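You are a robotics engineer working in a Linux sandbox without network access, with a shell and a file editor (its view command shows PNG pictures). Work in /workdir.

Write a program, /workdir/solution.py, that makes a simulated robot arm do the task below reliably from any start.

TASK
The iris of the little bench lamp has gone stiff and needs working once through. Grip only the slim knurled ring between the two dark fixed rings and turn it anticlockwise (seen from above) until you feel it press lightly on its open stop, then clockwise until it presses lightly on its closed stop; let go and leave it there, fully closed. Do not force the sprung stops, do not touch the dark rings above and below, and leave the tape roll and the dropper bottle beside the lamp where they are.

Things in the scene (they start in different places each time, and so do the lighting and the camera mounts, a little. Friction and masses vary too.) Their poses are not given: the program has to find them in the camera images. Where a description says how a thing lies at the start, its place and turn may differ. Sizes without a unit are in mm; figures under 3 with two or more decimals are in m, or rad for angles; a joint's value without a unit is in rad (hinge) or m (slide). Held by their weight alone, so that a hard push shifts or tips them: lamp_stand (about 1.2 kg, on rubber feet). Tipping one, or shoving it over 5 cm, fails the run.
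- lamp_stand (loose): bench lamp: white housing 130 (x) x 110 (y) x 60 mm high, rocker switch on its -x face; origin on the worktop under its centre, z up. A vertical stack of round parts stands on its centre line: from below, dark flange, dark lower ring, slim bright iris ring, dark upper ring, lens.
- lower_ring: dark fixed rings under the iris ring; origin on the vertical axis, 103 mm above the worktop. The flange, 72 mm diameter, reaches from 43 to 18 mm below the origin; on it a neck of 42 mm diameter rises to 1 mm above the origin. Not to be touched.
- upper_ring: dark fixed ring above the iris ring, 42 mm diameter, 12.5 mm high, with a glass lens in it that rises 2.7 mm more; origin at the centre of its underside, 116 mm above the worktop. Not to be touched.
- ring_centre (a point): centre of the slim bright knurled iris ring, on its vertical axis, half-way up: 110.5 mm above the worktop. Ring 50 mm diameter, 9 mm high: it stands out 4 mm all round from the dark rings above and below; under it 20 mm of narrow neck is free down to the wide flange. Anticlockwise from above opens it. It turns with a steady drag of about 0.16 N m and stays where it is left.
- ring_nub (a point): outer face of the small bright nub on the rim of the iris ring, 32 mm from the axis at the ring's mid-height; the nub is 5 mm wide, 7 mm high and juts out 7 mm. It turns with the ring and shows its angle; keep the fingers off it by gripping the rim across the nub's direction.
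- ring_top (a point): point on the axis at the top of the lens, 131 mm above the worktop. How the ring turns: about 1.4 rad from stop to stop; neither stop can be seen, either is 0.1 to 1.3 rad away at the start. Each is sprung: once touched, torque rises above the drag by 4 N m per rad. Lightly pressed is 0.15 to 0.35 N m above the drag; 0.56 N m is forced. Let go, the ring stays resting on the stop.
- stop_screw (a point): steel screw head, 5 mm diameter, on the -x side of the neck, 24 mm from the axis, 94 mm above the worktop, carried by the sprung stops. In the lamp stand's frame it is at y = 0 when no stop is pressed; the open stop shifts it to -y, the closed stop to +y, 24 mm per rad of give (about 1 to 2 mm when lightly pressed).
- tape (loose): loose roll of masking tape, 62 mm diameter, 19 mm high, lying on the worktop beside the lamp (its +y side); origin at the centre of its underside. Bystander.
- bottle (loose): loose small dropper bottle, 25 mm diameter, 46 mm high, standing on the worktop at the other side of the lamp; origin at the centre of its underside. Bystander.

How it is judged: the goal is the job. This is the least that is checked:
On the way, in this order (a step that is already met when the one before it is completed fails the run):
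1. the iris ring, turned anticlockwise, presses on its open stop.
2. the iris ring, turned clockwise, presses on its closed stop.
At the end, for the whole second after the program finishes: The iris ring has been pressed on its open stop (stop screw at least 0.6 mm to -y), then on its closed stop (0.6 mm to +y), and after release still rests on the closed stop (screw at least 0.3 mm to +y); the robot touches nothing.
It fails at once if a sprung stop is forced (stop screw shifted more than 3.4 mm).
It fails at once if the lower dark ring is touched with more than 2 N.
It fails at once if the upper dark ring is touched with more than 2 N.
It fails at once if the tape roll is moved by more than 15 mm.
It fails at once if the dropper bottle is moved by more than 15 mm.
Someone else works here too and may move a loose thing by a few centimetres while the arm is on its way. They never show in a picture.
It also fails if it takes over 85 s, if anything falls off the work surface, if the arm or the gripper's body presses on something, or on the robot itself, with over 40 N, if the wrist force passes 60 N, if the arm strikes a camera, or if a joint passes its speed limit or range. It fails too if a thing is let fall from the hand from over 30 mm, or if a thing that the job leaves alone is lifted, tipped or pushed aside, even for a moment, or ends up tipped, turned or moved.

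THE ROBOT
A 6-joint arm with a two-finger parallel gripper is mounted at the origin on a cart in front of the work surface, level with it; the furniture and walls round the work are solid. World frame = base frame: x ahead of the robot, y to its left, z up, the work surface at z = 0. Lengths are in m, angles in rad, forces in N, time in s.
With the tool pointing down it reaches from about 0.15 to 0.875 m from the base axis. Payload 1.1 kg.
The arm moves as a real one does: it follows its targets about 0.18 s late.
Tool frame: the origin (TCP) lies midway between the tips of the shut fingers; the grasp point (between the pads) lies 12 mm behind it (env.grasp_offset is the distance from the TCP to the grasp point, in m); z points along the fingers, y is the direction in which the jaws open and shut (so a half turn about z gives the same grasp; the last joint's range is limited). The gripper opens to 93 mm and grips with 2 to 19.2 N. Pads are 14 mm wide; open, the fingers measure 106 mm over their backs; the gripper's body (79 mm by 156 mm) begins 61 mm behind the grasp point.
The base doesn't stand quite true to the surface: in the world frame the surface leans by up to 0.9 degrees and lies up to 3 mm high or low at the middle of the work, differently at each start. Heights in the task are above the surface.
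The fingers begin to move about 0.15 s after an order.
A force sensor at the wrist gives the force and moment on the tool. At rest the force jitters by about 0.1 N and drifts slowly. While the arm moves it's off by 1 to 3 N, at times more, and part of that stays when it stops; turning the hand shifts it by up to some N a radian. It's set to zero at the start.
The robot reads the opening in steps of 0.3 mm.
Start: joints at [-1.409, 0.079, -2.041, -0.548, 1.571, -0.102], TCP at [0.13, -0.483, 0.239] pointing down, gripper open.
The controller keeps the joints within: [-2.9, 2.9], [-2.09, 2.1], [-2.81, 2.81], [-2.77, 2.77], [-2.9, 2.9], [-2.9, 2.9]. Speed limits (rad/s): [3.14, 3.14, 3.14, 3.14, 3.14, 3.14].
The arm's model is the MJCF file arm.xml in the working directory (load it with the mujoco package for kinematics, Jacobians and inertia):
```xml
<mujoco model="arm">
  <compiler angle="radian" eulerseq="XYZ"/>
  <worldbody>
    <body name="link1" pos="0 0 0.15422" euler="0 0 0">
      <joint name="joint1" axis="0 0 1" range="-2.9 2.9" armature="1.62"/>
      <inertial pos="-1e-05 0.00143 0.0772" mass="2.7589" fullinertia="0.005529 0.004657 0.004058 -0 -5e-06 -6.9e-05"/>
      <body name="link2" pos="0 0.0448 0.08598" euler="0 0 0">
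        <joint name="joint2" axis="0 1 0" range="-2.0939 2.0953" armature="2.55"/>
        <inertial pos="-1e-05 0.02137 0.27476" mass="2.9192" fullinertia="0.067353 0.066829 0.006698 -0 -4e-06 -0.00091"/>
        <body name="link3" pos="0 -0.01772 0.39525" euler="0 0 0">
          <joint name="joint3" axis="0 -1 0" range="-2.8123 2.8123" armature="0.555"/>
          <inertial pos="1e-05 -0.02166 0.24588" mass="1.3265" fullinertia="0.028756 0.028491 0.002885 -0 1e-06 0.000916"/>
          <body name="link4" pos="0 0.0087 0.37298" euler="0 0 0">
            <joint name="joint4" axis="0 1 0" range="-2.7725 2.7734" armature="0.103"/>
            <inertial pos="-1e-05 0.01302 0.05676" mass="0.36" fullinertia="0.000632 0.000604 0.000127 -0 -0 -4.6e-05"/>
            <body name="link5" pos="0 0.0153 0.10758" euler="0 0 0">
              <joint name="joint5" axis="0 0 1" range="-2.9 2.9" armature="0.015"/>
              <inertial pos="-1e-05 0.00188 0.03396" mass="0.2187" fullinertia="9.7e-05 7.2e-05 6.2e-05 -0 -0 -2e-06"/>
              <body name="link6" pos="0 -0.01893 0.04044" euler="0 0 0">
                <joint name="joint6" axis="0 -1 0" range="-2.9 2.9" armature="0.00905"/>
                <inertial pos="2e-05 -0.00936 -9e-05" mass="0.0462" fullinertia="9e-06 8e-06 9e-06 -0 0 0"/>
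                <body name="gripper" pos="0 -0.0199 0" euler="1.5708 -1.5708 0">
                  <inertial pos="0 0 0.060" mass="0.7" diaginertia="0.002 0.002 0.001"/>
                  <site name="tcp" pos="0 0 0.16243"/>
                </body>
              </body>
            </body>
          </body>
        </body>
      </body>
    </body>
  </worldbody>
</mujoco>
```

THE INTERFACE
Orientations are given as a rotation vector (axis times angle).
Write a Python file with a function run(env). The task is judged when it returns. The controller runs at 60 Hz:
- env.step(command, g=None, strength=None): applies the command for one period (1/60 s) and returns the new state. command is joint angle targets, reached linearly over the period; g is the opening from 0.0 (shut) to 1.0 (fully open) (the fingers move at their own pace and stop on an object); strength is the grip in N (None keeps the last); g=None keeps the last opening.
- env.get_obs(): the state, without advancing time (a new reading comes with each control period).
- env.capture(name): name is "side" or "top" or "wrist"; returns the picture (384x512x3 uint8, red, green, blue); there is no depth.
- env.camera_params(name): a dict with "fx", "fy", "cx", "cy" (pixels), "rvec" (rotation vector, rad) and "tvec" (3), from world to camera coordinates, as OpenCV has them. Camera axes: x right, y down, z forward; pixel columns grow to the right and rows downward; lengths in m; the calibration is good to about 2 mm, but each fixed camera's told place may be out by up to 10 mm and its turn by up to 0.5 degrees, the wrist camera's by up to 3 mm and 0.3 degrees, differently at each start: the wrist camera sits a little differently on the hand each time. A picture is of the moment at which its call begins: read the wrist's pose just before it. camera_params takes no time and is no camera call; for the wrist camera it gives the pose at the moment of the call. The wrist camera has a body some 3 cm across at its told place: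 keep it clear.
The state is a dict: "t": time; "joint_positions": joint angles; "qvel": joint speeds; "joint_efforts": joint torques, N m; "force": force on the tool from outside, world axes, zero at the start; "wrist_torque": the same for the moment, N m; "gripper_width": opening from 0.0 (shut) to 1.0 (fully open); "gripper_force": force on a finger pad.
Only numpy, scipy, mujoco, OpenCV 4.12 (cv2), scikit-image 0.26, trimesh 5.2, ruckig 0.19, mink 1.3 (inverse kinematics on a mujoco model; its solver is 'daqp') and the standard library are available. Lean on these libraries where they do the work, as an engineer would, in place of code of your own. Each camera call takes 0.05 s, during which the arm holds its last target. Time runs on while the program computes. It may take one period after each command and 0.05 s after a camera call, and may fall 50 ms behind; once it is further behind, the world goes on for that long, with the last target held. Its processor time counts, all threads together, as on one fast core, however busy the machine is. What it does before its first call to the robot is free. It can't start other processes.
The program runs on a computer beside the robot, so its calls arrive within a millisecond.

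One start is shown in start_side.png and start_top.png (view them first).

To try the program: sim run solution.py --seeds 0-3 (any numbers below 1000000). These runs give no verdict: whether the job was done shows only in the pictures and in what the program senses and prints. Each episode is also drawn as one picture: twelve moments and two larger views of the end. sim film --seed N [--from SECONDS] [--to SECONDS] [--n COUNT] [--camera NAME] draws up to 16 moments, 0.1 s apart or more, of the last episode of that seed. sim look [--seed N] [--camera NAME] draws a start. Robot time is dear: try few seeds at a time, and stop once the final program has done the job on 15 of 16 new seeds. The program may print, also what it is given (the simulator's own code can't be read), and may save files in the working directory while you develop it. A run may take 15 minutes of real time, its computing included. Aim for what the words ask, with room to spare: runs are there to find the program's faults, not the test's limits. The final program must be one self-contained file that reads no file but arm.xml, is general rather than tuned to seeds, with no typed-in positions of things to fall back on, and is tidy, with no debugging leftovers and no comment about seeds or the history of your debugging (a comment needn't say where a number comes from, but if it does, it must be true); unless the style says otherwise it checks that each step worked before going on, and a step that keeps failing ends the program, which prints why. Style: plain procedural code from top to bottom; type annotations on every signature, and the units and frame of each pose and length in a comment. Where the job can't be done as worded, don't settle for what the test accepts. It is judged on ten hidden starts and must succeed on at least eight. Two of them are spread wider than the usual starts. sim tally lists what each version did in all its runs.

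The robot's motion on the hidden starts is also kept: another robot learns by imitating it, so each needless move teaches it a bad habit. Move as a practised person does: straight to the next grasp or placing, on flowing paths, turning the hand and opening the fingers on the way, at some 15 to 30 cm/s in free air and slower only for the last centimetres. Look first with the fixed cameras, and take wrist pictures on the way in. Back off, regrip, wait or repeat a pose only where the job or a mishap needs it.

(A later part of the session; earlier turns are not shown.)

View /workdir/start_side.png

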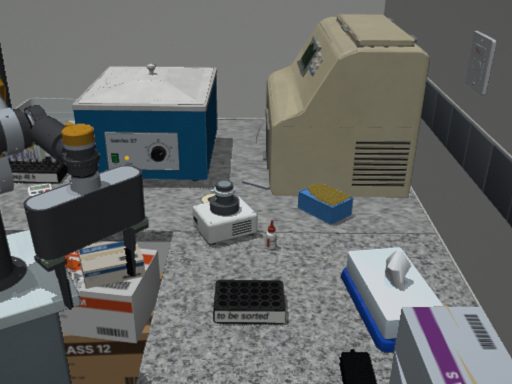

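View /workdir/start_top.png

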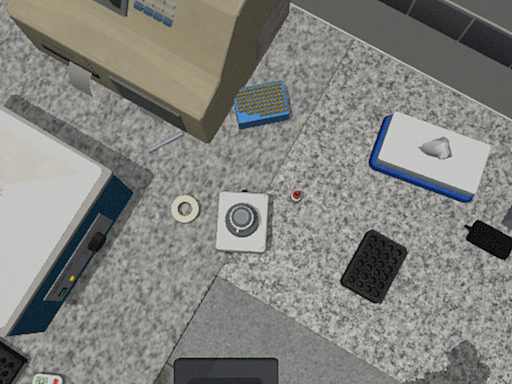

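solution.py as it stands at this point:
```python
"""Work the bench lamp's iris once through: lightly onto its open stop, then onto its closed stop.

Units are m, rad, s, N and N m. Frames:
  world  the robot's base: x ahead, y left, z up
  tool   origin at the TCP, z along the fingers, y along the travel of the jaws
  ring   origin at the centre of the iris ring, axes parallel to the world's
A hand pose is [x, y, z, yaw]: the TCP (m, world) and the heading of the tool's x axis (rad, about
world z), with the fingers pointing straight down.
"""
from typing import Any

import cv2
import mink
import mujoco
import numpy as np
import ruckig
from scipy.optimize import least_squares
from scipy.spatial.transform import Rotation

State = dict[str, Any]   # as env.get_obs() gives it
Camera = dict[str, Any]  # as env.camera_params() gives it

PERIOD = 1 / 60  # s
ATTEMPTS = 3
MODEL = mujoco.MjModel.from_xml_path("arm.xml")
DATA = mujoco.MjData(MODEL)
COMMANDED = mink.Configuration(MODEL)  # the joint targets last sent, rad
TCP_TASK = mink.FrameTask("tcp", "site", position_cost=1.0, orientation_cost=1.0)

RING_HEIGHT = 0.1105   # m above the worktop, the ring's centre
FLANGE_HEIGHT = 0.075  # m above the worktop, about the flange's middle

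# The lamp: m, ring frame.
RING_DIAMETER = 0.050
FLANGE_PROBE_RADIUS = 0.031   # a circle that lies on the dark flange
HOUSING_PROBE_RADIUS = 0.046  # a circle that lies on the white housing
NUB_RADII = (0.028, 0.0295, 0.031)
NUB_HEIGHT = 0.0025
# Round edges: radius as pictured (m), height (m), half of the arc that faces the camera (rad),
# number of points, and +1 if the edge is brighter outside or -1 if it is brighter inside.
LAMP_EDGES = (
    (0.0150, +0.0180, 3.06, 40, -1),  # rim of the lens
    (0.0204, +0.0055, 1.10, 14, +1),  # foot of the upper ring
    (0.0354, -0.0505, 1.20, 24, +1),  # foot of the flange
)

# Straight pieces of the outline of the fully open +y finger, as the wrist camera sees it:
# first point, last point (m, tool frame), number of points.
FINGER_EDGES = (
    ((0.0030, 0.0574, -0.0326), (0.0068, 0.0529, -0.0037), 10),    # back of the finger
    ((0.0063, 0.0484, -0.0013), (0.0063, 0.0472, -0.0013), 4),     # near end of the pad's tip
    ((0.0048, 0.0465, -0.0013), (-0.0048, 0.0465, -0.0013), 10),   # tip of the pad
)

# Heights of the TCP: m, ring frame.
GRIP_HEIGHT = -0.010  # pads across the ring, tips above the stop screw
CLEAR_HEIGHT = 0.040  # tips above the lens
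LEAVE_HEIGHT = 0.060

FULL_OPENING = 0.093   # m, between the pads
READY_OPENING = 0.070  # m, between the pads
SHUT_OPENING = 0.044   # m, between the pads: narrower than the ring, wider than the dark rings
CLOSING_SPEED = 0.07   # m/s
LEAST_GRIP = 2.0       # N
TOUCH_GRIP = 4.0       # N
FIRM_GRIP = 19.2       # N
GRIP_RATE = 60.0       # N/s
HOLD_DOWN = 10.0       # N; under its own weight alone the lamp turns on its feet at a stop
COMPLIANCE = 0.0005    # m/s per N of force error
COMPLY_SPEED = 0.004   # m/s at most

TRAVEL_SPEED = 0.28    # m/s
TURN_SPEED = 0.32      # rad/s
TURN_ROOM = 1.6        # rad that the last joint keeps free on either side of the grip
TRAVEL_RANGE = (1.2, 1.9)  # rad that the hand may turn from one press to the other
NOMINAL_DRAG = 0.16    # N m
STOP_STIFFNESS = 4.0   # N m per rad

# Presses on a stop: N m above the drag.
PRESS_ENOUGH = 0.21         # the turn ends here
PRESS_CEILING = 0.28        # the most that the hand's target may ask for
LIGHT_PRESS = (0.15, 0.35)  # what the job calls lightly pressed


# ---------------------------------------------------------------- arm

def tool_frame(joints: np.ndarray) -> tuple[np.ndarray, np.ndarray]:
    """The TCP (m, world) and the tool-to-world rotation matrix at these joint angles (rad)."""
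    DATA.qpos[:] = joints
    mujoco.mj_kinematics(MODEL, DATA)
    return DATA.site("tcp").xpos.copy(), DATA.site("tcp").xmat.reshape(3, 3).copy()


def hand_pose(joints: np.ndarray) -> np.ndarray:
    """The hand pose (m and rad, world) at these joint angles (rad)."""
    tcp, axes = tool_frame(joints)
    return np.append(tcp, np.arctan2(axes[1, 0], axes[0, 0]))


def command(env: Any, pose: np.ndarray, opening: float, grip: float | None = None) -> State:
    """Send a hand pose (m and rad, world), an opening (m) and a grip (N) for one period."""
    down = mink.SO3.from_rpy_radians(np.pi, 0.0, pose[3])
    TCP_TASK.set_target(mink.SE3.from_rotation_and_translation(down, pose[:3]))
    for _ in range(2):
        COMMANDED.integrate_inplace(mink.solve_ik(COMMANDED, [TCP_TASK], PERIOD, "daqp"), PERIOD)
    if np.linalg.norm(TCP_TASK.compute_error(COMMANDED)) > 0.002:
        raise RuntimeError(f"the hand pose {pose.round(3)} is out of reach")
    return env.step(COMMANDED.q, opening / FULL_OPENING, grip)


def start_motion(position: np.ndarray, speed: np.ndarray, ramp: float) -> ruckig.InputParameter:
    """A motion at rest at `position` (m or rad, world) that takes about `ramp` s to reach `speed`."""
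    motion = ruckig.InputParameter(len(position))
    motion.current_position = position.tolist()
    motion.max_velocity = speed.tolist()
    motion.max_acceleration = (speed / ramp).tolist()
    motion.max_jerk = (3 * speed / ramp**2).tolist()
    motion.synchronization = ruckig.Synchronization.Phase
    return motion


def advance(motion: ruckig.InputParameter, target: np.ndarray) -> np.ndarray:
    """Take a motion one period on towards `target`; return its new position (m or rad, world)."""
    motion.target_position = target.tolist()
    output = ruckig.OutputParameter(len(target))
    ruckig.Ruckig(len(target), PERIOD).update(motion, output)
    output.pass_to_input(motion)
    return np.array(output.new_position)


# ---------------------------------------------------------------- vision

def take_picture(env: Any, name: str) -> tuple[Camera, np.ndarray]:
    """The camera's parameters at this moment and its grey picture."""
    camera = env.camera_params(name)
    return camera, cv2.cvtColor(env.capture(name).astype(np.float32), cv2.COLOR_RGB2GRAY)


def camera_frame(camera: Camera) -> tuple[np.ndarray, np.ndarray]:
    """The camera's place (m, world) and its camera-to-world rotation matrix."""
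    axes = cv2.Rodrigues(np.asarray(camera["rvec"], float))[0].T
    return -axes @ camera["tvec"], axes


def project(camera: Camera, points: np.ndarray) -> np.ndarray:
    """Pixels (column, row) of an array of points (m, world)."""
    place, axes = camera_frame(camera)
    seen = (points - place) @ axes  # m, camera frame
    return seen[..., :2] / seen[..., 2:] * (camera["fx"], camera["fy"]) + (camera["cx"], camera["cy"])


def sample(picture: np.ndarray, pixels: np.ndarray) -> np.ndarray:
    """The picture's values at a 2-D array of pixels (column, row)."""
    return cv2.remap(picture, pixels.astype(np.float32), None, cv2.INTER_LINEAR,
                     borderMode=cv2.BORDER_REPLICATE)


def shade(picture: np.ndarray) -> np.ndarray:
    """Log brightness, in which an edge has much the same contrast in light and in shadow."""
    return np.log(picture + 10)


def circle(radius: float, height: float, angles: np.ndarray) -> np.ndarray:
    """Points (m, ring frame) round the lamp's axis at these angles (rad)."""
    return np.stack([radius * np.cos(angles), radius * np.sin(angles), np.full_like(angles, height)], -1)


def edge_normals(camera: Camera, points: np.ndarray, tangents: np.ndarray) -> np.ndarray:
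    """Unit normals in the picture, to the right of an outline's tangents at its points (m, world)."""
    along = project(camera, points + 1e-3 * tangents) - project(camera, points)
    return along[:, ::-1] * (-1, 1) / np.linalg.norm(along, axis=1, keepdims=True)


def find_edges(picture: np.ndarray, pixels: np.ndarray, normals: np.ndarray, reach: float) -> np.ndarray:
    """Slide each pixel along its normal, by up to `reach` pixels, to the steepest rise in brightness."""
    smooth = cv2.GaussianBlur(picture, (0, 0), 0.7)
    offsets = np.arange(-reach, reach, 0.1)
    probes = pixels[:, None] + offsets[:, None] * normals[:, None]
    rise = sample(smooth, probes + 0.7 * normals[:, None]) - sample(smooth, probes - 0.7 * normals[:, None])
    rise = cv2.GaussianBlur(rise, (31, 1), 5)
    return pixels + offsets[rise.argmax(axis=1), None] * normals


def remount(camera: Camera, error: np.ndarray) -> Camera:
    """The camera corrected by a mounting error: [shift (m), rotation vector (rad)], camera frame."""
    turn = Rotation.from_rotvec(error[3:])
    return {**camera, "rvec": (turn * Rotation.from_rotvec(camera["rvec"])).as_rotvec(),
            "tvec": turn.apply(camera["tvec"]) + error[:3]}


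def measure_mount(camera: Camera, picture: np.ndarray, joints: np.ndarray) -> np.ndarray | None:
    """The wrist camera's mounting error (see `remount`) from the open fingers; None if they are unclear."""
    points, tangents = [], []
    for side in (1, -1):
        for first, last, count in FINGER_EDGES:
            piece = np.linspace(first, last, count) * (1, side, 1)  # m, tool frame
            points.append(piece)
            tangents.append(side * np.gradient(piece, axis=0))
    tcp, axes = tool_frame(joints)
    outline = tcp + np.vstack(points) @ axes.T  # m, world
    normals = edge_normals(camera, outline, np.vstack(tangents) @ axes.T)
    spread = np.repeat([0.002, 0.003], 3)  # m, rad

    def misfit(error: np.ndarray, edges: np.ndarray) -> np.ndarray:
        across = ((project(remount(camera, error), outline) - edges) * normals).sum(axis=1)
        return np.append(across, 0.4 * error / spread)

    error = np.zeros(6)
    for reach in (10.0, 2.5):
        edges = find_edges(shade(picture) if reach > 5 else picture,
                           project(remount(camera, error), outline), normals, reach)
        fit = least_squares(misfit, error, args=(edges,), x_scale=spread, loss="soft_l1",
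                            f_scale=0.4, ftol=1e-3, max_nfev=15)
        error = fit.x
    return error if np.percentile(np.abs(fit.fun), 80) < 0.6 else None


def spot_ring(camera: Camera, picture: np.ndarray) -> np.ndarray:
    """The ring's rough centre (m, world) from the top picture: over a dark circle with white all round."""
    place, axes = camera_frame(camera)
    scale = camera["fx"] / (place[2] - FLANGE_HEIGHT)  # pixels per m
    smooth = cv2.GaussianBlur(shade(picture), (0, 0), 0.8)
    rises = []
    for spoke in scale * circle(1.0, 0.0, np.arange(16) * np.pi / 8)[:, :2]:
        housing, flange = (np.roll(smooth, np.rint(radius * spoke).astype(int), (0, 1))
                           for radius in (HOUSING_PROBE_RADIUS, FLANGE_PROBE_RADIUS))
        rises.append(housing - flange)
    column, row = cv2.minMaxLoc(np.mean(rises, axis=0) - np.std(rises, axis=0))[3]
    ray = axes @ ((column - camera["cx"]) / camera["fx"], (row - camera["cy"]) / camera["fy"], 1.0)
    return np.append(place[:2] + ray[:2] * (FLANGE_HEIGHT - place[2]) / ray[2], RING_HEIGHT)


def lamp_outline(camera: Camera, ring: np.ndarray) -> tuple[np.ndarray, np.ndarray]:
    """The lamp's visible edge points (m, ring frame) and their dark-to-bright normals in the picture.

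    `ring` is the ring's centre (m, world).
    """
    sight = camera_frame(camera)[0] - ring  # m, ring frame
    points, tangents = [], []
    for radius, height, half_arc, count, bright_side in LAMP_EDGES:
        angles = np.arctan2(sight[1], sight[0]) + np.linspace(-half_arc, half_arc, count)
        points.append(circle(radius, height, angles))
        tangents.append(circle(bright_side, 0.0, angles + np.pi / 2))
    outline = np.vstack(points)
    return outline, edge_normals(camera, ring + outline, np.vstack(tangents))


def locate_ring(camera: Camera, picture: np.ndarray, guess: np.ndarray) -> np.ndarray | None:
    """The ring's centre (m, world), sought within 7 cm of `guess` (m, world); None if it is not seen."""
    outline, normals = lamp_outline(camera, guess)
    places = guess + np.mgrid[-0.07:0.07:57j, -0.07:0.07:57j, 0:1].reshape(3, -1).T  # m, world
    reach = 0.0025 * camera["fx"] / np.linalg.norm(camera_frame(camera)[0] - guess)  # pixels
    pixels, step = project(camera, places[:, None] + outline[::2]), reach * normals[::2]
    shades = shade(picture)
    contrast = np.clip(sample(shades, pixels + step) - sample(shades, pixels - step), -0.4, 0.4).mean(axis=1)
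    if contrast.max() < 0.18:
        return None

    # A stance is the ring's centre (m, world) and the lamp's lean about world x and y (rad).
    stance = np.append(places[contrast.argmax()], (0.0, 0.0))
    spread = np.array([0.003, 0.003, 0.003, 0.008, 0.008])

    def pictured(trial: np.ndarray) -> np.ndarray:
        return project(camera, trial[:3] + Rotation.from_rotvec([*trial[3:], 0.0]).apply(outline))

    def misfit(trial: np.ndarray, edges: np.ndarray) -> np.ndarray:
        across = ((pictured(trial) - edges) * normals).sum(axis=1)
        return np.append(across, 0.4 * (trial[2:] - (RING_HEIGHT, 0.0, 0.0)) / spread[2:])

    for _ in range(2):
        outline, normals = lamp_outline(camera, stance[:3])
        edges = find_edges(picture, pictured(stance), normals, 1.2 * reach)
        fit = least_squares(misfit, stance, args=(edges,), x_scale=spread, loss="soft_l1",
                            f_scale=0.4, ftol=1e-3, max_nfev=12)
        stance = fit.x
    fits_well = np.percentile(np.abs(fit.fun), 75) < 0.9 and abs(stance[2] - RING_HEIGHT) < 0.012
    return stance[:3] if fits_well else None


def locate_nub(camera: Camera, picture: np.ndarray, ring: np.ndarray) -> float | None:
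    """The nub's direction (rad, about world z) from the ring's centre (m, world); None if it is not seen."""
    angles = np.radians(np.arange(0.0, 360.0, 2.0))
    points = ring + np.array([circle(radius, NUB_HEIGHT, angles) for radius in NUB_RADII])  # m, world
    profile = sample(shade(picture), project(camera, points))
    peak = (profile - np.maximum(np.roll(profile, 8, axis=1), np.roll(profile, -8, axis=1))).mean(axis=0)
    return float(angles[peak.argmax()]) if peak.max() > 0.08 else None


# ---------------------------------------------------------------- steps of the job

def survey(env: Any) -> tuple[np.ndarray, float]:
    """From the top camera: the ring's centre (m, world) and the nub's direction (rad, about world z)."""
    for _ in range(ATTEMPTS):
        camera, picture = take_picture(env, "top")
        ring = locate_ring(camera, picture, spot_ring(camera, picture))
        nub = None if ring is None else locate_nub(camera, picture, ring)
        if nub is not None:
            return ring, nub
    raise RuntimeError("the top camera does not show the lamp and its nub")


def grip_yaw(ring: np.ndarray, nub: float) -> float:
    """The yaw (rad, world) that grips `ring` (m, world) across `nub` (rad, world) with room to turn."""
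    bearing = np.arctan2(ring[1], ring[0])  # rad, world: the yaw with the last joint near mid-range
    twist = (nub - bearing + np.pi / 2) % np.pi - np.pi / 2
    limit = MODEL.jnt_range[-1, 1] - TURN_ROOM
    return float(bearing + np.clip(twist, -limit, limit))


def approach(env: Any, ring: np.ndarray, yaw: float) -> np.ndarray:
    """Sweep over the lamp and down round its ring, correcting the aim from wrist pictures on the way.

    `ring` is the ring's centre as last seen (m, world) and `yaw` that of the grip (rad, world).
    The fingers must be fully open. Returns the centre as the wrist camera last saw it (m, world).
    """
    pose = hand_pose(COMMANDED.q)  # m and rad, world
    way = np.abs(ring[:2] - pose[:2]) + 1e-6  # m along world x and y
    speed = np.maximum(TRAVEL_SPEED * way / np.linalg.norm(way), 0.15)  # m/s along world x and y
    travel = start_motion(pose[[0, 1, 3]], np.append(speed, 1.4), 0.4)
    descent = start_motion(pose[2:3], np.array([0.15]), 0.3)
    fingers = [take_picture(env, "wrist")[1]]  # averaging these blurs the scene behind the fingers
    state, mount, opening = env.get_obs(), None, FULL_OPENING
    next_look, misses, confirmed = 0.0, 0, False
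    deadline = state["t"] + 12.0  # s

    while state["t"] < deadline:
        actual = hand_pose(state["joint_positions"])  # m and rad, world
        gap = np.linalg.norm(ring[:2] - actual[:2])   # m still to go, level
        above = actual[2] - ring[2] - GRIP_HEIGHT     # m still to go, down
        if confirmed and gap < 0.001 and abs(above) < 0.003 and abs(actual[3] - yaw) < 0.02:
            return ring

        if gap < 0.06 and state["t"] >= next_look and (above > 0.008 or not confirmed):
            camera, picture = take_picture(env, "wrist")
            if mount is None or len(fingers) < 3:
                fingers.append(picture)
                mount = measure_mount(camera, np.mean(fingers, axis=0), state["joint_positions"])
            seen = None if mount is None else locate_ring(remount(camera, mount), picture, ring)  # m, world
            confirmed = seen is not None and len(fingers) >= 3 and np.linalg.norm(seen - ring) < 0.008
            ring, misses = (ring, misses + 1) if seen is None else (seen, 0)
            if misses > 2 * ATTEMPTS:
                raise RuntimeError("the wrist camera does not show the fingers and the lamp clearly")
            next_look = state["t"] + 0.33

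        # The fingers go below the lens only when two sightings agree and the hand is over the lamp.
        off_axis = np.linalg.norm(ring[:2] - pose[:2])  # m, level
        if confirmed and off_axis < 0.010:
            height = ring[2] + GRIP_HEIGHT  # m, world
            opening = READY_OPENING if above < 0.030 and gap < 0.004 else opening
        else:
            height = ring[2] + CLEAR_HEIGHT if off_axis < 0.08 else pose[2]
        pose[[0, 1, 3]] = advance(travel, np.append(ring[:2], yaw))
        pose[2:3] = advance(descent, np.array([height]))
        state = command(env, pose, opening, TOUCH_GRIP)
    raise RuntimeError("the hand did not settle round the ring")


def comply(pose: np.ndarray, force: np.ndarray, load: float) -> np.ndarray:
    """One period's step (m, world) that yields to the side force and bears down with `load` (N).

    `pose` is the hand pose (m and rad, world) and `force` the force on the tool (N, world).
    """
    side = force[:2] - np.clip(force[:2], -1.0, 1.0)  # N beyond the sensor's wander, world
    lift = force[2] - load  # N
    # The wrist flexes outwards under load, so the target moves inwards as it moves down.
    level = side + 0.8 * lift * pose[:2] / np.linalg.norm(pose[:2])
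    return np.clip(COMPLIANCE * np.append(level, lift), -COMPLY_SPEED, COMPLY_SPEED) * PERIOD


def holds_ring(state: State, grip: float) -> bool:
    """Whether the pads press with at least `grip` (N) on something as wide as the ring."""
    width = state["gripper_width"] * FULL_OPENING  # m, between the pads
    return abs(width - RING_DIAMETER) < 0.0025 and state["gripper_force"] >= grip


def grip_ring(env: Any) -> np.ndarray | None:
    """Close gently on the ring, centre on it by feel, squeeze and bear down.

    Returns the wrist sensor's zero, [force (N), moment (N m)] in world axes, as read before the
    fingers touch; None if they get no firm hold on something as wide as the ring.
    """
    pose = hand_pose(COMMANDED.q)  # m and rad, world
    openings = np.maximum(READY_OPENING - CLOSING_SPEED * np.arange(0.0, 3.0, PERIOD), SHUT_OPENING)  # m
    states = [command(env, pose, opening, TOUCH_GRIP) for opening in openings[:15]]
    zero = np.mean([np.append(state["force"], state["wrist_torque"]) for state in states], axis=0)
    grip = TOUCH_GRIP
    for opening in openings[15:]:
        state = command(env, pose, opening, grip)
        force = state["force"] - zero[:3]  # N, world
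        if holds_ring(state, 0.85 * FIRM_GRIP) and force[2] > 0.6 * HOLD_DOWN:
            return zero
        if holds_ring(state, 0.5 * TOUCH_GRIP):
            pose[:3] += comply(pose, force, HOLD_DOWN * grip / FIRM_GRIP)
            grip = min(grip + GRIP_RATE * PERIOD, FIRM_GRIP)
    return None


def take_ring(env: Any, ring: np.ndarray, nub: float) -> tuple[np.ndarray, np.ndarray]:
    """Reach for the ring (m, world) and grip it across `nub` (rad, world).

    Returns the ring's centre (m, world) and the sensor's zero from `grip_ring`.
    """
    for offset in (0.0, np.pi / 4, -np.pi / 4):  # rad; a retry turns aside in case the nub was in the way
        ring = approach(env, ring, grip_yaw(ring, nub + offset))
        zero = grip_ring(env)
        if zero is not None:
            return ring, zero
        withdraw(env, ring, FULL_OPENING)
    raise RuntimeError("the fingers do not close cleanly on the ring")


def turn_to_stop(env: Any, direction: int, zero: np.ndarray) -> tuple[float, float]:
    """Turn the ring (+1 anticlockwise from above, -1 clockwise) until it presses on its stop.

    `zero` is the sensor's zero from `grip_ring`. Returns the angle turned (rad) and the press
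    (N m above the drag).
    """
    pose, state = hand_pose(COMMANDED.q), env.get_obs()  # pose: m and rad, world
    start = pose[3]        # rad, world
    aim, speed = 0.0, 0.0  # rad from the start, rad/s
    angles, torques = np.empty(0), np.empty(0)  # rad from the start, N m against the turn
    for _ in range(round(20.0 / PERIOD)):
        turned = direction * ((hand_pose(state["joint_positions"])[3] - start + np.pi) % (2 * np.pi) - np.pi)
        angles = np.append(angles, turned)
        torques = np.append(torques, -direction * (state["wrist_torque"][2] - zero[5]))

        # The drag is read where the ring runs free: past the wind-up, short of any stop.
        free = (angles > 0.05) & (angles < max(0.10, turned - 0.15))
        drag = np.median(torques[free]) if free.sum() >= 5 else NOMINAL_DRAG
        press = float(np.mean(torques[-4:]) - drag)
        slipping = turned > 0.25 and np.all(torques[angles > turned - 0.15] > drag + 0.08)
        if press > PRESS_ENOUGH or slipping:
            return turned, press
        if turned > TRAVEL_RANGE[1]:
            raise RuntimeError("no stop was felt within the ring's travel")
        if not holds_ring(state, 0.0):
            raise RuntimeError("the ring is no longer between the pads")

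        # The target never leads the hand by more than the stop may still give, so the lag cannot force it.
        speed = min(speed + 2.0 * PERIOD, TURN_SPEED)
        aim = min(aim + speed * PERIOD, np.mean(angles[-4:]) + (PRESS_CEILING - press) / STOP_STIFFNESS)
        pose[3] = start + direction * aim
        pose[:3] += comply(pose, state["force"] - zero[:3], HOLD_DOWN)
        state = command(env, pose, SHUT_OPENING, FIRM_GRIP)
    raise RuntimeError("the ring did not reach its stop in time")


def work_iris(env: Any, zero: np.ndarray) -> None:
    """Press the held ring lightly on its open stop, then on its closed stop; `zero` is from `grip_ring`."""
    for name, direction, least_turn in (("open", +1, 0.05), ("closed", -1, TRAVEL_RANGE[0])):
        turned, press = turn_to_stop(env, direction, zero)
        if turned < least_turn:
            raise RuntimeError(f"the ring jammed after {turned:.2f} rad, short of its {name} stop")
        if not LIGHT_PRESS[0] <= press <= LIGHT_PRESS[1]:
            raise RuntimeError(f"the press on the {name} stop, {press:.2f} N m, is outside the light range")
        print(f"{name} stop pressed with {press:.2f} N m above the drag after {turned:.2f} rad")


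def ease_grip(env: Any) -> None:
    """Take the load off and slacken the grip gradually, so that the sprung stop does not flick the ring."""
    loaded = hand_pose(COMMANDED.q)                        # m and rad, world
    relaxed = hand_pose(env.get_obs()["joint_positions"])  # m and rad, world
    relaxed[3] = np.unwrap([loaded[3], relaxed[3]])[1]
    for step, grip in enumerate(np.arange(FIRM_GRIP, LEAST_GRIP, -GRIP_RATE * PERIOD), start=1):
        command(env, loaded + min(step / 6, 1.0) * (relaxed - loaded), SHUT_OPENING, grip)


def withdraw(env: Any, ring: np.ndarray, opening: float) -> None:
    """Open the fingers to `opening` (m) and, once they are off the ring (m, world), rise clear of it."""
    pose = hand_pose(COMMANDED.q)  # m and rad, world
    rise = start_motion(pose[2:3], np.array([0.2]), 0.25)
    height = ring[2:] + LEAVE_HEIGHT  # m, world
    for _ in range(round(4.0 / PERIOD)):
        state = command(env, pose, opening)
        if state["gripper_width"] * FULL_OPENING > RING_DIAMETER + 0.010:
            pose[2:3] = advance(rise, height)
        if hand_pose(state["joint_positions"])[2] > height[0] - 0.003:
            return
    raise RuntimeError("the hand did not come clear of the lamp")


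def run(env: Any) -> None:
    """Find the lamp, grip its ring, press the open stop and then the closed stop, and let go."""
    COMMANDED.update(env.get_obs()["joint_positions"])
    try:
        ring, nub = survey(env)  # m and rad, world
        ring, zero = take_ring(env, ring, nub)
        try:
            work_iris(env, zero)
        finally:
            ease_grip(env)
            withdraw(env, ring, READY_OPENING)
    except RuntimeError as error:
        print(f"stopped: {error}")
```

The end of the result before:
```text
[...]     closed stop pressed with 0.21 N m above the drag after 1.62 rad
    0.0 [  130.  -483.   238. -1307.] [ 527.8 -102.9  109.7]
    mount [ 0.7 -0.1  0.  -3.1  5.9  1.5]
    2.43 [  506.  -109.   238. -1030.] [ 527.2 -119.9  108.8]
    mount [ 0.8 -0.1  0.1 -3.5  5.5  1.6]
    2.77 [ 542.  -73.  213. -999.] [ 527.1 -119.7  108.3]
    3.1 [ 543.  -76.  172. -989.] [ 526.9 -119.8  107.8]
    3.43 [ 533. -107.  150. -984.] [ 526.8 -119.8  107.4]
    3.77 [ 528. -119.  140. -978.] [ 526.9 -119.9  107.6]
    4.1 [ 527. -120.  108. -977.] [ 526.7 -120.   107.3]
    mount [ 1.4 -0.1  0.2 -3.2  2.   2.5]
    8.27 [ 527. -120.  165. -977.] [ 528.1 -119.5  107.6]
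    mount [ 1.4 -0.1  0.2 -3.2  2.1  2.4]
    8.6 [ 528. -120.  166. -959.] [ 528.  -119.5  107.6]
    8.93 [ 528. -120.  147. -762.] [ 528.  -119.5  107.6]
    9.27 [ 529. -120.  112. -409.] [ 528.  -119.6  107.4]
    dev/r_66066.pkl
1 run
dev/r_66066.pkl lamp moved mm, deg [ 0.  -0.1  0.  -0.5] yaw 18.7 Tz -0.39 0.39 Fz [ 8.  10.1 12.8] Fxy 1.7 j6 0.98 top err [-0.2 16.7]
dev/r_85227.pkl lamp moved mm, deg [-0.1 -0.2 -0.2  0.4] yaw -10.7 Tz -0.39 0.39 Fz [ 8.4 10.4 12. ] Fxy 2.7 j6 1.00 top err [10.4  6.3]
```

```bash
cd /workdir; cat > dev/edit.py <<'E'
s=open('solution.py').read()
def rep(a,b):
    global s
    assert s.count(a)==1,(s.count(a),a);s=s.replace(a,b)
rep("peak.max() > 0.08","peak.max() > 0.15");rep("80) < 0.6","80) < 0.8")
rep("if confirmed and off_axis < 0.010:","if confirmed and off_axis < 0.010 and abs(pose[3] - yaw) < 0.15:")
rep("""    grip = TOUCH_GRIP
    for opening""","""    grip = TOUCH_GRIP  # N
    for opening""")
rep("""PERIOD, FIRM_GRIP)
    return None""","""PERIOD, FIRM_GRIP)
        elif state["t"] > states[0]["t"] + 1.2:
            break
    return None""")
open('solution.py','w').write(s)
E
python dev/edit.py
cat > dev/fz.py <<'E'
import sys;sys.path.insert(0,'.')
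from solution import *
rng=np.random.default_rng(0);bad=0;worst=0
for k in range(3000):
    p=np.array([.13,-.483,.238,-1.307])+rng.normal(0,3e-4,4);t=np.array([rng.uniform(.4,.7),rng.uniform(-.3,.1),rng.uniform(-1.5,1.3)]);w=abs(t[:2]-p[:2])
    m=start_motion(p[[0,1,3]],np.append(np.maximum(.28*w/np.linalg.norm(w),.15),1.4),.4);d=start_motion(p[2:3],np.array([.15]),.3);n=0;z=0;sc=[.012,.0005,.0004,.0003]
    try:
        for i in range(330):
            g=np.linalg.norm(t[:2]-p[:2])
            if n or g<.02:
                if n%17==0 and n<68:t[:2]+=rng.normal(0,sc[n//17],2);z+=rng.normal(0,5e-4)
                n+=1
            p[[0,1,3]]=advance(m,t);p[2:3]=advance(d,np.array([.1+z if n>17 and g<.01 else .15+z if g<.08 else p[2]]))
        worst=max(worst,abs(p[[0,1,3]]-t).max(),abs(p[2]-.1-z))
    except Exception as e:
        bad+=1
        if bad<3:print(type(e),i,n,str(e)[:900])
print(bad,worst)
E
python dev/fz.py; sed -n 1,125p solution.py
```

```text
<class 'ruckig.RuckigError'> 182 45 
[ruckig] error in step 2 in dof: 0 for t sync: 0.000000 input: 
inp.synchronization = Synchronization.Phase
inp.current_position = [0.5345762725198231, -0.05624009014347467, -1.156466151506994]
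inp.current_velocity = [8.005301056004564e-15, -3.477400815940461e-20, 7.55319292104318e-22]
inp.current_acceleration = [-1.007659606499531e-13, 3.314707929124544e-18, 0]
inp.target_position = [0.534576272519823, -0.05624009014347467, -1.156466151506994]
inp.target_velocity = [0, 0, 0]
inp.target_acceleration = [0, 0, 0]
inp.max_velocity = [0.1928849008629431, 0.2029665366977833, 1.4]
inp.max_acceleration = [0.4822122521573577, 0.5074163417444583, 3.5]
inp.max_jerk = [3.616591891180183, 3.805622563083437, 26.24999999999999]
inp.max_position = [inf, inf, inf]
inp.min_position = [-inf, -inf, -inf]

<class 'ruckig.RuckigError'> 118 0 
[ruckig] error in step 2 in dof: 1 for t sync: 0.375493 input: 
inp.synchronization = Synchronization.Phase
inp.current_position = [0.5161043990989925, -0.2450284289698544, 1.051071128371555]
inp.current_velocity = [0.1835700430237998, 0.1154221330880363, 1.080891547400671]
inp.current_acceleration = [-0.5941080024059183, -0.3734009670596274, -3.5]
inp.target_position = [0.5449025240301397, -0.2269150969350888, 1.22056751199875]
inp.target_velocity = [0, 0, 0]
inp.target_acceleration = [0, 0, 0]
inp.max_velocity = [0.2382082542491592, 0.15, 1.4]
inp.max_acceleration = [0.595520635622898, 0.3749999999999999, 3.5]
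inp.max_jerk = [4.466404767171735, 2.812499999999999, 26.24999999999999]
inp.max_position = [inf, inf, inf]
inp.min_position = [-inf, -inf, -inf]

105 1.13464793116691e-13
"""Work the bench lamp's iris once through: lightly onto its open stop, then onto its closed stop.

Units are m, rad, s, N and N m. Frames:
  world  the robot's base: x ahead, y left, z up
  tool   origin at the TCP, z along the fingers, y along the travel of the jaws
  ring   origin at the centre of the iris ring, axes parallel to the world's
A hand pose is [x, y, z, yaw]: the TCP (m, world) and the heading of the tool's x axis (rad, about
world z), with the fingers pointing straight down.
"""
from typing import Any

import cv2
import mink
import mujoco
import numpy as np
import ruckig
from scipy.optimize import least_squares
from scipy.spatial.transform import Rotation

State = dict[str, Any]   # as env.get_obs() gives it
Camera = dict[str, Any]  # as env.camera_params() gives it

PERIOD = 1 / 60  # s
ATTEMPTS = 3
MODEL = mujoco.MjModel.from_xml_path("arm.xml")
DATA = mujoco.MjData(MODEL)
COMMANDED = mink.Configuration(MODEL)  # the joint targets last sent, rad
TCP_TASK = mink.FrameTask("tcp", "site", position_cost=1.0, orientation_cost=1.0)

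RING_HEIGHT = 0.1105   # m above the worktop, the ring's centre
FLANGE_HEIGHT = 0.075  # m above the worktop, about the flange's middle

# The lamp: m, ring frame.
RING_DIAMETER = 0.050
FLANGE_PROBE_RADIUS = 0.031   # a circle that lies on the dark flange
HOUSING_PROBE_RADIUS = 0.046  # a circle that lies on the white housing
NUB_RADII = (0.028, 0.0295, 0.031)
NUB_HEIGHT = 0.0025
# Round edges: radius as pictured (m), height (m), half of the arc that faces the camera (rad),
# number of points, and +1 if the edge is brighter outside or -1 if it is brighter inside.
LAMP_EDGES = (
    (0.0150, +0.0180, 3.06, 40, -1),  # rim of the lens
    (0.0204, +0.0055, 1.10, 14, +1),  # foot of the upper ring
    (0.0354, -0.0505, 1.20, 24, +1),  # foot of the flange
)

# Straight pieces of the outline of the fully open +y finger, as the wrist camera sees it:
# first point, last point (m, tool frame), number of points.
FINGER_EDGES = (
    ((0.0030, 0.0574, -0.0326), (0.0068, 0.0529, -0.0037), 10),    # back of the finger
    ((0.0063, 0.0484, -0.0013), (0.0063, 0.0472, -0.0013), 4),     # near end of the pad's tip
    ((0.0048, 0.0465, -0.0013), (-0.0048, 0.0465, -0.0013), 10),   # tip of the pad
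)

# Heights of the TCP: m, ring frame.
GRIP_HEIGHT = -0.010  # pads across the ring, tips above the stop screw
CLEAR_HEIGHT = 0.040  # tips above the lens
LEAVE_HEIGHT = 0.060

FULL_OPENING = 0.093   # m, between the pads
READY_OPENING = 0.070  # m, between the pads
SHUT_OPENING = 0.044   # m, between the pads: narrower than the ring, wider than the dark rings
CLOSING_SPEED = 0.07   # m/s
LEAST_GRIP = 2.0       # N
TOUCH_GRIP = 4.0       # N
FIRM_GRIP = 19.2       # N
GRIP_RATE = 60.0       # N/s
HOLD_DOWN = 10.0       # N; under its own weight alone the lamp turns on its feet at a stop
COMPLIANCE = 0.0005    # m/s per N of force error
COMPLY_SPEED = 0.004   # m/s at most

TRAVEL_SPEED = 0.28    # m/s
TURN_SPEED = 0.32      # rad/s
TURN_ROOM = 1.6        # rad that the last joint keeps free on either side of the grip
TRAVEL_RANGE = (1.2, 1.9)  # rad that the hand may turn from one press to the other
NOMINAL_DRAG = 0.16    # N m
STOP_STIFFNESS = 4.0   # N m per rad

# Presses on a stop: N m above the drag.
PRESS_ENOUGH = 0.21         # the turn ends here
PRESS_CEILING = 0.28        # the most that the hand's target may ask for
LIGHT_PRESS = (0.15, 0.35)  # what the job calls lightly pressed


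# ---------------------------------------------------------------- arm

def tool_frame(joints: np.ndarray) -> tuple[np.ndarray, np.ndarray]:
    """The TCP (m, world) and the tool-to-world rotation matrix at these joint angles (rad)."""
    DATA.qpos[:] = joints
    mujoco.mj_kinematics(MODEL, DATA)
    return DATA.site("tcp").xpos.copy(), DATA.site("tcp").xmat.reshape(3, 3).copy()


def hand_pose(joints: np.ndarray) -> np.ndarray:
    """The hand pose (m and rad, world) at these joint angles (rad)."""
    tcp, axes = tool_frame(joints)
    return np.append(tcp, np.arctan2(axes[1, 0], axes[0, 0]))


def command(env: Any, pose: np.ndarray, opening: float, grip: float | None = None) -> State:
    """Send a hand pose (m and rad, world), an opening (m) and a grip (N) for one period."""
    down = mink.SO3.from_rpy_radians(np.pi, 0.0, pose[3])
    TCP_TASK.set_target(mink.SE3.from_rotation_and_translation(down, pose[:3]))
    for _ in range(2):
        COMMANDED.integrate_inplace(mink.solve_ik(COMMANDED, [TCP_TASK], PERIOD, "daqp"), PERIOD)
    if np.linalg.norm(TCP_TASK.compute_error(COMMANDED)) > 0.002:
        raise RuntimeError(f"the hand pose {pose.round(3)} is out of reach")
    return env.step(COMMANDED.q, opening / FULL_OPENING, grip)


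def start_motion(position: np.ndarray, speed: np.ndarray, ramp: float) -> ruckig.InputParameter:
    """A motion at rest at `position` (m or rad, world) that takes about `ramp` s to reach `speed`."""
    motion = ruckig.InputParameter(len(position))
    motion.current_position = position.tolist()
    motion.max_velocity = speed.tolist()
    motion.max_acceleration = (speed / ramp).tolist()
    motion.max_jerk = (3 * speed / ramp**2).tolist()
    motion.synchronization = ruckig.Synchronization.Phase
    return motion


def advance(motion: ruckig.InputParameter, target: np.ndarray) -> np.ndarray:
    """Take a motion one period on towards `target`; return its new position (m or rad, world)."""
    motion.target_position = target.tolist()
    output = ruckig.OutputParameter(len(target))
```

```bash
cd /workdir; cat > dev/edit.py <<'E'
s=open('solution.py').read()
def rep(a,b):
    global s
    assert s.count(a)==1,(s.count(a),a);s=s.replace(a,b)
rep(s[s.index("def start_motion"):s.index("# ---------------------------------------------------------------- vision")],'''def start_motion(position: np.ndarray, speed: np.ndarray, ramp: float) -> Motion:
    """A motion at rest at `position` (m or rad, world) that takes about `ramp` s to reach `speed`."""
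    plan = ruckig.InputParameter(len(position))
    plan.current_position = position.tolist()
    plan.max_velocity = speed.tolist()
    plan.max_acceleration = (speed / ramp).tolist()
    plan.max_jerk = (3 * speed / ramp**2).tolist()
    return ruckig.Ruckig(len(position), PERIOD), plan, ruckig.OutputParameter(len(position))


def advance(motion: Motion, target: np.ndarray) -> np.ndarray:
    """Take a motion one period on towards `target`; return its new position (both m or rad, world)."""
    generator, plan, output = motion
    plan.target_position = target.tolist()
    generator.update(plan, output)
    output.pass_to_input(plan)
    return np.array(output.new_position)


''')
rep("env.camera_params() gives it\n","env.camera_params() gives it\nMotion = tuple[ruckig.Ruckig, ruckig.InputParameter, ruckig.OutputParameter]\n")
rep("if off_axis < 0.08 else pose[2]","if off_axis < 0.08 else travel_height")
rep("    way = np.abs(","    travel_height = pose[2]        # m, world\n    way = np.abs(")
open('solution.py','w').write(s)
E
python dev/edit.py; sed -i 's/range(3000)/range(20000)/' dev/fz.py; python dev/fz.py
```

```text
0 8.555603434046155e-09
```

```bash
cd /workdir; sim run solution.py --seeds 200-207 | grep -v printed
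```

```text
seed 200: ran (14.6 s)
  peaks (forces smoothed over 0.04 s; joint_speed as a share of its limit): {'wrist_N': 12.61, 'joint_speed': 0.22}
    open stop pressed with 0.21 N m above the drag after 0.30 rad
    closed stop pressed with 0.21 N m above the drag after 1.62 rad
seed 201: ran (16.17 s)
  peaks (forces smoothed over 0.04 s; joint_speed as a share of its limit): {'wrist_N': 11.53, 'joint_speed': 0.2}
    open stop pressed with 0.21 N m above the drag after 0.87 rad
    closed stop pressed with 0.21 N m above the drag after 1.62 rad
seed 202: ran (16.39 s, 0.06 s of it while the program computed)
  peaks (forces smoothed over 0.04 s; joint_speed as a share of its limit): {'wrist_N': 13.0, 'joint_speed': 0.19}
    open stop pressed with 0.21 N m above the drag after 0.90 rad
    closed stop pressed with 0.21 N m above the drag after 1.62 rad
seed 203: ran (15.78 s)
  peaks (forces smoothed over 0.04 s; joint_speed as a share of its limit): {'wrist_N': 11.95, 'joint_speed': 0.21}
    open stop pressed with 0.21 N m above the drag after 0.75 rad
    closed stop pressed with 0.21 N m above the drag after 1.62 rad
seed 204: ran (15.72 s)
  peaks (forces smoothed over 0.04 s; joint_speed as a share of its limit): {'wrist_N': 13.64, 'joint_speed': 0.21}
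    open stop pressed with 0.21 N m above the drag after 0.73 rad
    closed stop pressed with 0.21 N m above the drag after 1.62 rad
seed 205: ran (15.4 s)
  peaks (forces smoothed over 0.04 s; joint_speed as a share of its limit): {'wrist_N': 10.8, 'joint_speed': 0.19}
    open stop pressed with 0.21 N m above the drag after 0.57 rad
    closed stop pressed with 0.21 N m above the drag after 1.62 rad
seed 206: ran (17.7 s)
  peaks (forces smoothed over 0.04 s; joint_speed as a share of its limit): {'wrist_N': 11.59, 'joint_speed': 0.19}
    open stop pressed with 0.21 N m above the drag after 1.27 rad
    closed stop pressed with 0.21 N m above the drag after 1.61 rad
seed 207: ran (16.15 s)
  peaks (forces smoothed over 0.04 s; joint_speed as a share of its limit): {'wrist_N': 13.12, 'joint_speed': 0.2}
    open stop pressed with 0.21 N m above the drag after 0.84 rad
    closed stop pressed with 0.21 N m above the drag after 1.62 rad
seed 200 drawn, picture: /workdir/pics/film_40_200.png
seed 201 drawn, picture: /workdir/pics/film_40_201.png
seed 202 drawn, picture: /workdir/pics/film_40_202.png
seed 203 drawn, picture: /workdir/pics/film_40_203.png
seed 204 drawn, picture: /workdir/pics/film_40_204.png
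seed 205 drawn, picture: /workdir/pics/film_40_205.png
seed 206 drawn, picture: /workdir/pics/film_40_206.png
seed 207 drawn, picture: /workdir/pics/film_40_207.png
8 run
```

```bash
cd /workdir; sim run solution.py --seeds 208-215 | grep -v 'printed\|drawn'; sim tally; python - <<'E'
import cv2,glob,numpy as np
T=[cv2.resize(cv2.imread(glob.glob(f'pics/film_*_{s}.png')[-1])[675:,:600],(440,330),interpolation=cv2.INTER_AREA) for s in range(200,216)]
cv2.imwrite('dev/o.png',np.vstack([np.hstack(T[i:i+4]) for i in range(0,16,4)]))
E
sim film --seed 206 --from 2.5 --to 17.5 --n 12 --camera wrist
```

View /workdir/dev/o.png

View /workdir/pics/film_40_206.png

```text
seed 208: ran (15.62 s)
  peaks (forces smoothed over 0.04 s; joint_speed as a share of its limit): {'wrist_N': 14.99, 'joint_speed': 0.21}
    open stop pressed with 0.21 N m above the drag after 0.67 rad
    closed stop pressed with 0.21 N m above the drag after 1.62 rad
seed 209: ran (15.63 s)
  peaks (forces smoothed over 0.04 s; joint_speed as a share of its limit): {'wrist_N': 13.16, 'joint_speed': 0.21}
    open stop pressed with 0.22 N m above the drag after 0.64 rad
    closed stop pressed with 0.21 N m above the drag after 1.62 rad
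seed 210: ran (15.98 s)
  peaks (forces smoothed over 0.04 s; joint_speed as a share of its limit): {'wrist_N': 14.39, 'joint_speed': 0.22}
    open stop pressed with 0.22 N m above the drag after 0.84 rad
    closed stop pressed with 0.21 N m above the drag after 1.61 rad
seed 211: ran (15.67 s, 0.05 s of it while the program computed)
  peaks (forces smoothed over 0.04 s; joint_speed as a share of its limit): {'wrist_N': 11.23, 'joint_speed': 0.21}
    open stop pressed with 0.21 N m above the drag after 0.72 rad
    closed stop pressed with 0.21 N m above the drag after 1.62 rad
seed 212: ran (16.4 s)
  peaks (forces smoothed over 0.04 s; joint_speed as a share of its limit): {'wrist_N': 11.95, 'joint_speed': 0.19}
    open stop pressed with 0.21 N m above the drag after 0.83 rad
    closed stop pressed with 0.21 N m above the drag after 1.62 rad
seed 213: ran (16.07 s)
  peaks (forces smoothed over 0.04 s; joint_speed as a share of its limit): {'wrist_N': 11.89, 'joint_speed': 0.2}
    open stop pressed with 0.21 N m above the drag after 0.76 rad
    closed stop pressed with 0.21 N m above the drag after 1.62 rad
seed 214: ran (16.76 s, 0.07 s of it while the program computed)
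  peaks (forces smoothed over 0.04 s; joint_speed as a share of its limit): {'wrist_N': 11.87, 'joint_speed': 0.2}
    open stop pressed with 0.21 N m above the drag after 0.96 rad
    closed stop pressed with 0.21 N m above the drag after 1.62 rad
seed 215: ran (15.42 s)
  peaks (forces smoothed over 0.04 s; joint_speed as a share of its limit): {'wrist_N': 10.74, 'joint_speed': 0.19}
    open stop pressed with 0.21 N m above the drag after 0.56 rad
    closed stop pressed with 0.21 N m above the drag after 1.62 rad
8 run
version 1, dev/probe0.py: 8 runs, on seeds 0-7; peak wrist force 0 N, highest fall 0 mm, largest shift of a thing to be left alone 0 mm
version 2, dev/probe1.py: 4 runs, on seeds 0-3; peak wrist force 1 N, highest fall 0 mm, largest shift of a thing to be left alone 0 mm
version 3, dev/t.py: 2 runs, on seeds 0-1; peak wrist force 11 N, highest fall 0 mm, largest shift of a thing to be left alone 0 mm
version 4, dev/t.py: 4 runs, on seeds 0,2-4; peak wrist force 8 N, highest fall 0 mm, largest shift of a thing to be left alone 0 mm
version 5, dev/t.py: 3 runs, on seeds 0,3-4; peak wrist force 13 N, highest fall 0 mm, largest shift of a thing to be left alone 0 mm
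version 6, dev/t.py: 2 runs, on seeds 5-6; peak wrist force 12 N, highest fall 0 mm, largest shift of a thing to be left alone 0 mm
version 7, dev/t.py: 1 runs, on seeds 6; peak wrist force 14 N, highest fall 0 mm, largest shift of a thing to be left alone 0 mm
version 8, dev/t.py: 6 runs, on seeds 100-105; peak wrist force 13 N, highest fall 0 mm, largest shift of a thing to be left alone 0 mm
version 9, dev/t.py: 1 runs, on seeds 102; peak wrist force 12 N, highest fall 0 mm, largest shift of a thing to be left alone 0 mm
version 10, dev/t.py: 1 runs, on seeds 103; peak wrist force 13 N, highest fall 0 mm, largest shift of a thing to be left alone 0 mm
version 11, solution.py as it stands: 16 runs, on seeds 200-215; peak wrist force 15 N, highest fall 0 mm, largest shift of a thing to be left alone 0 mm
picture: /workdir/pics/part_0_206.png
```

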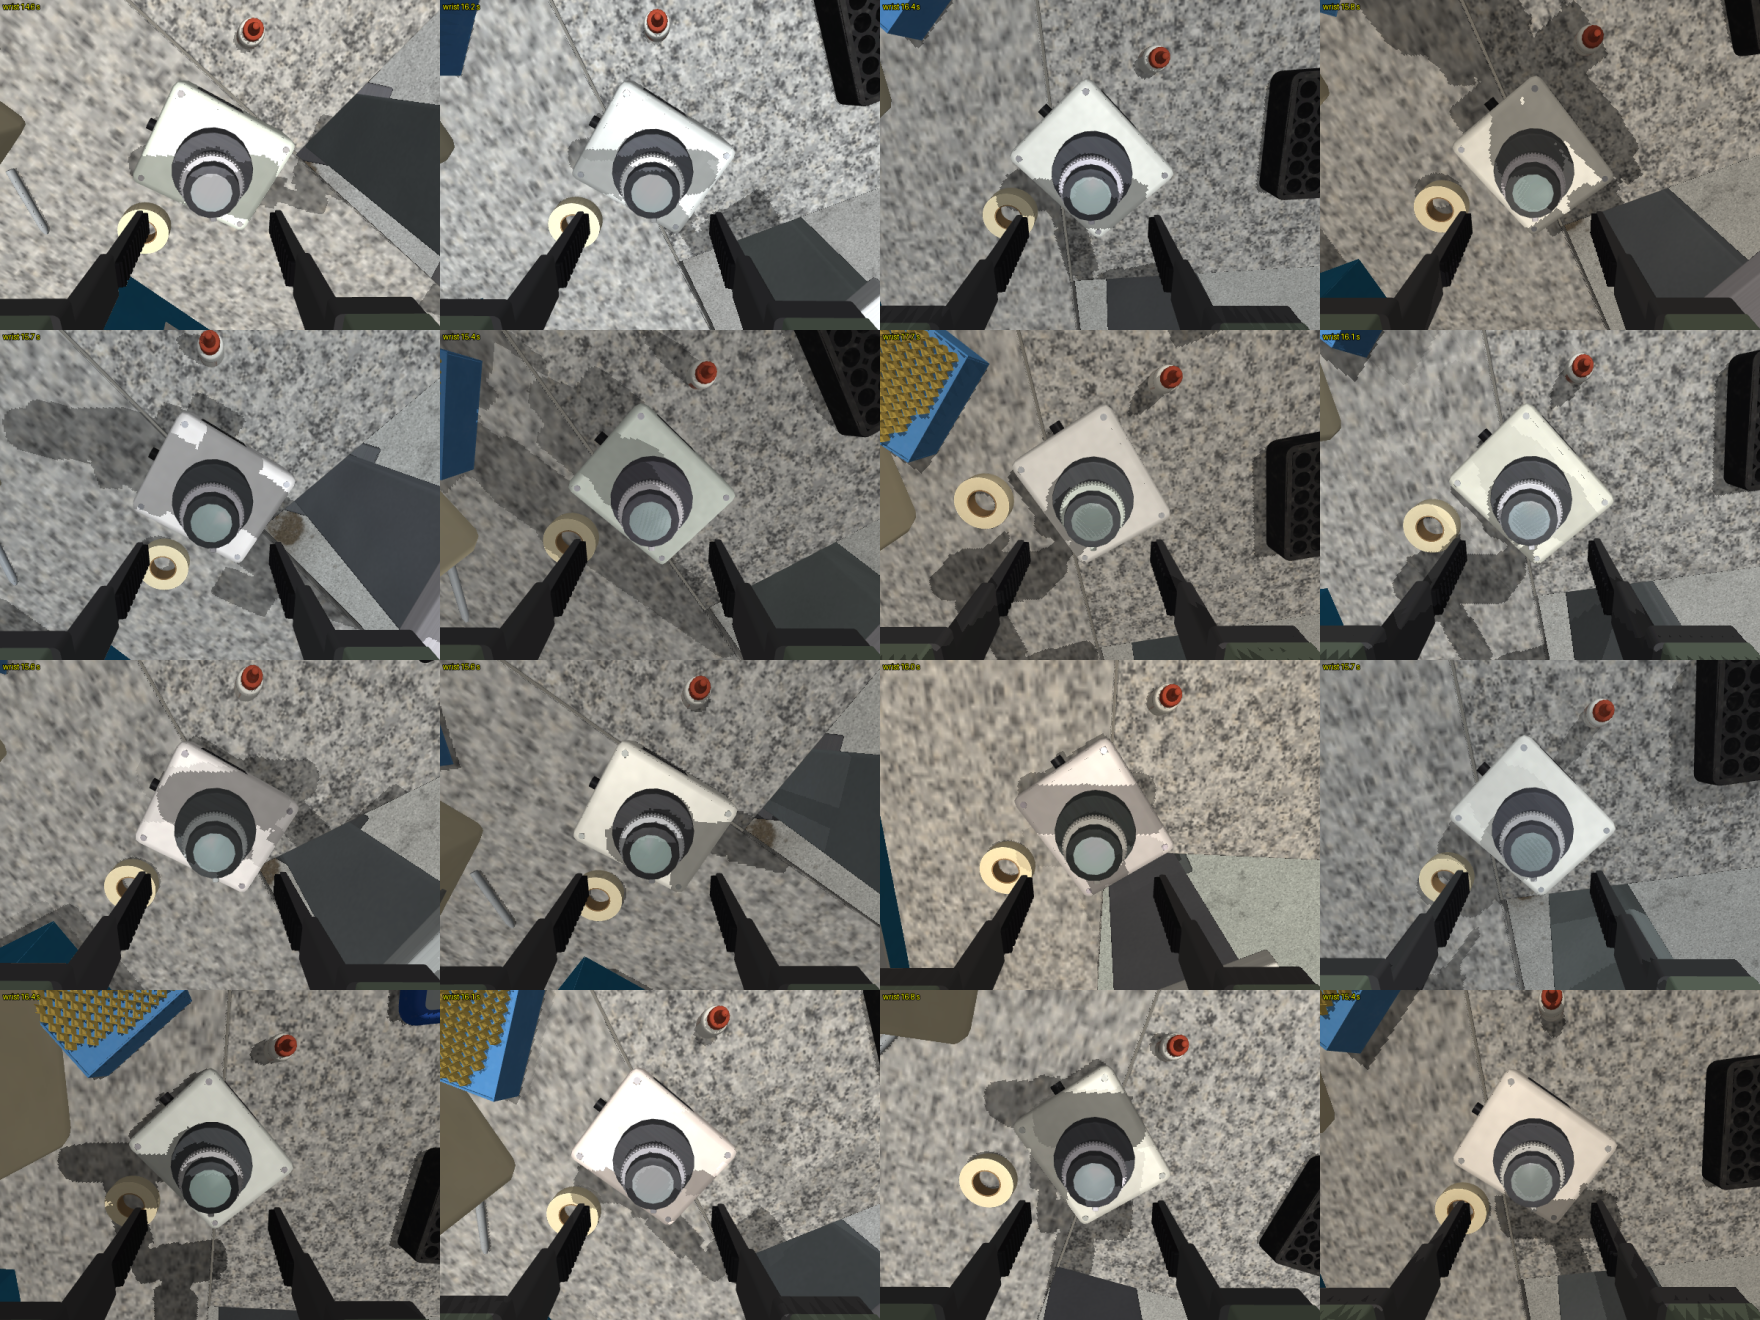

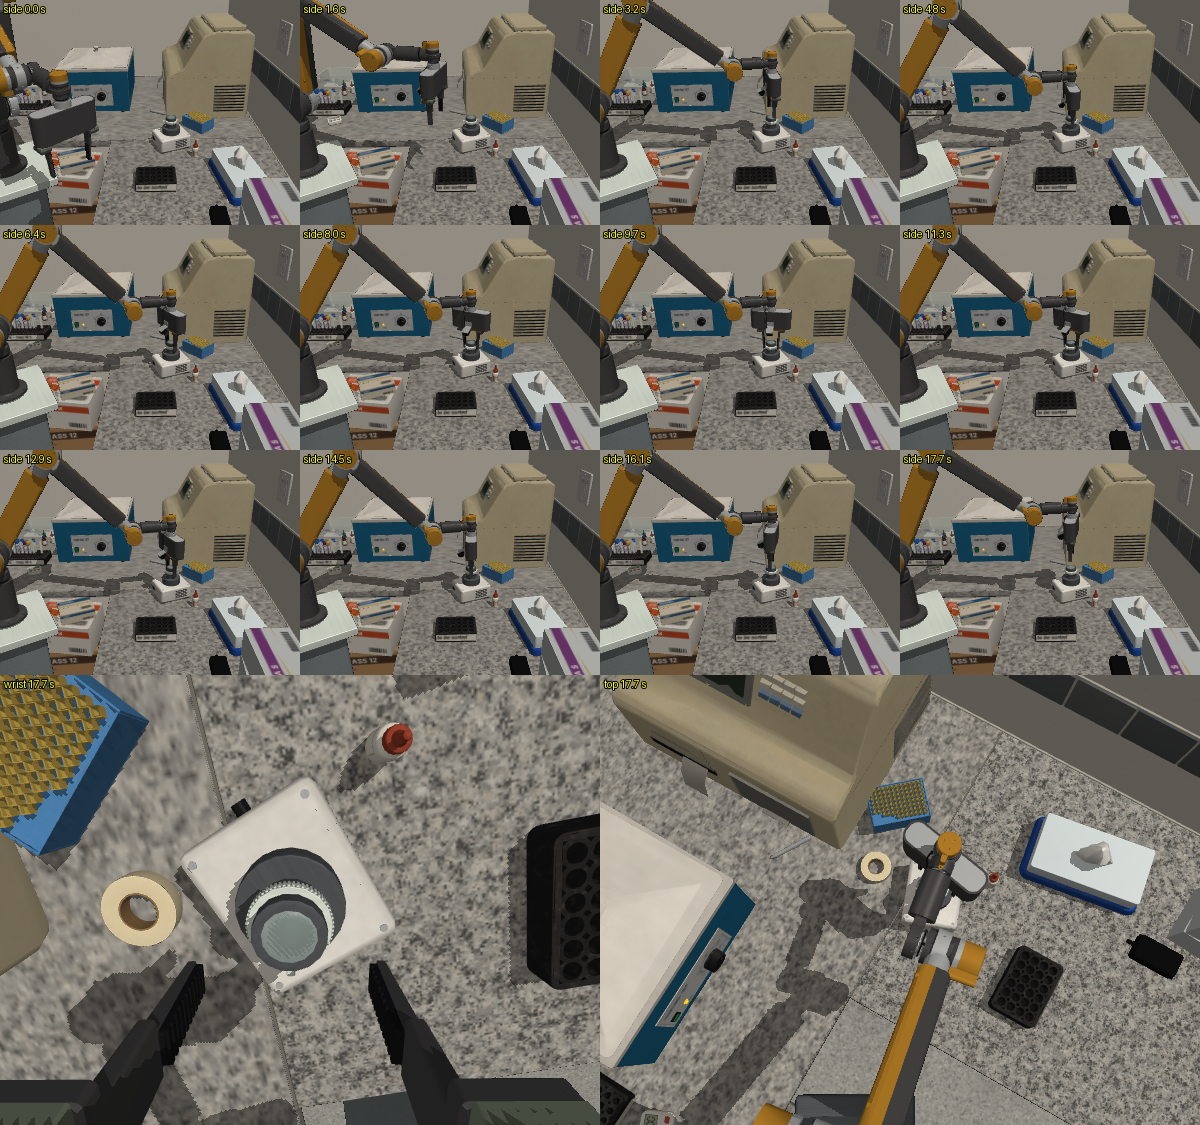

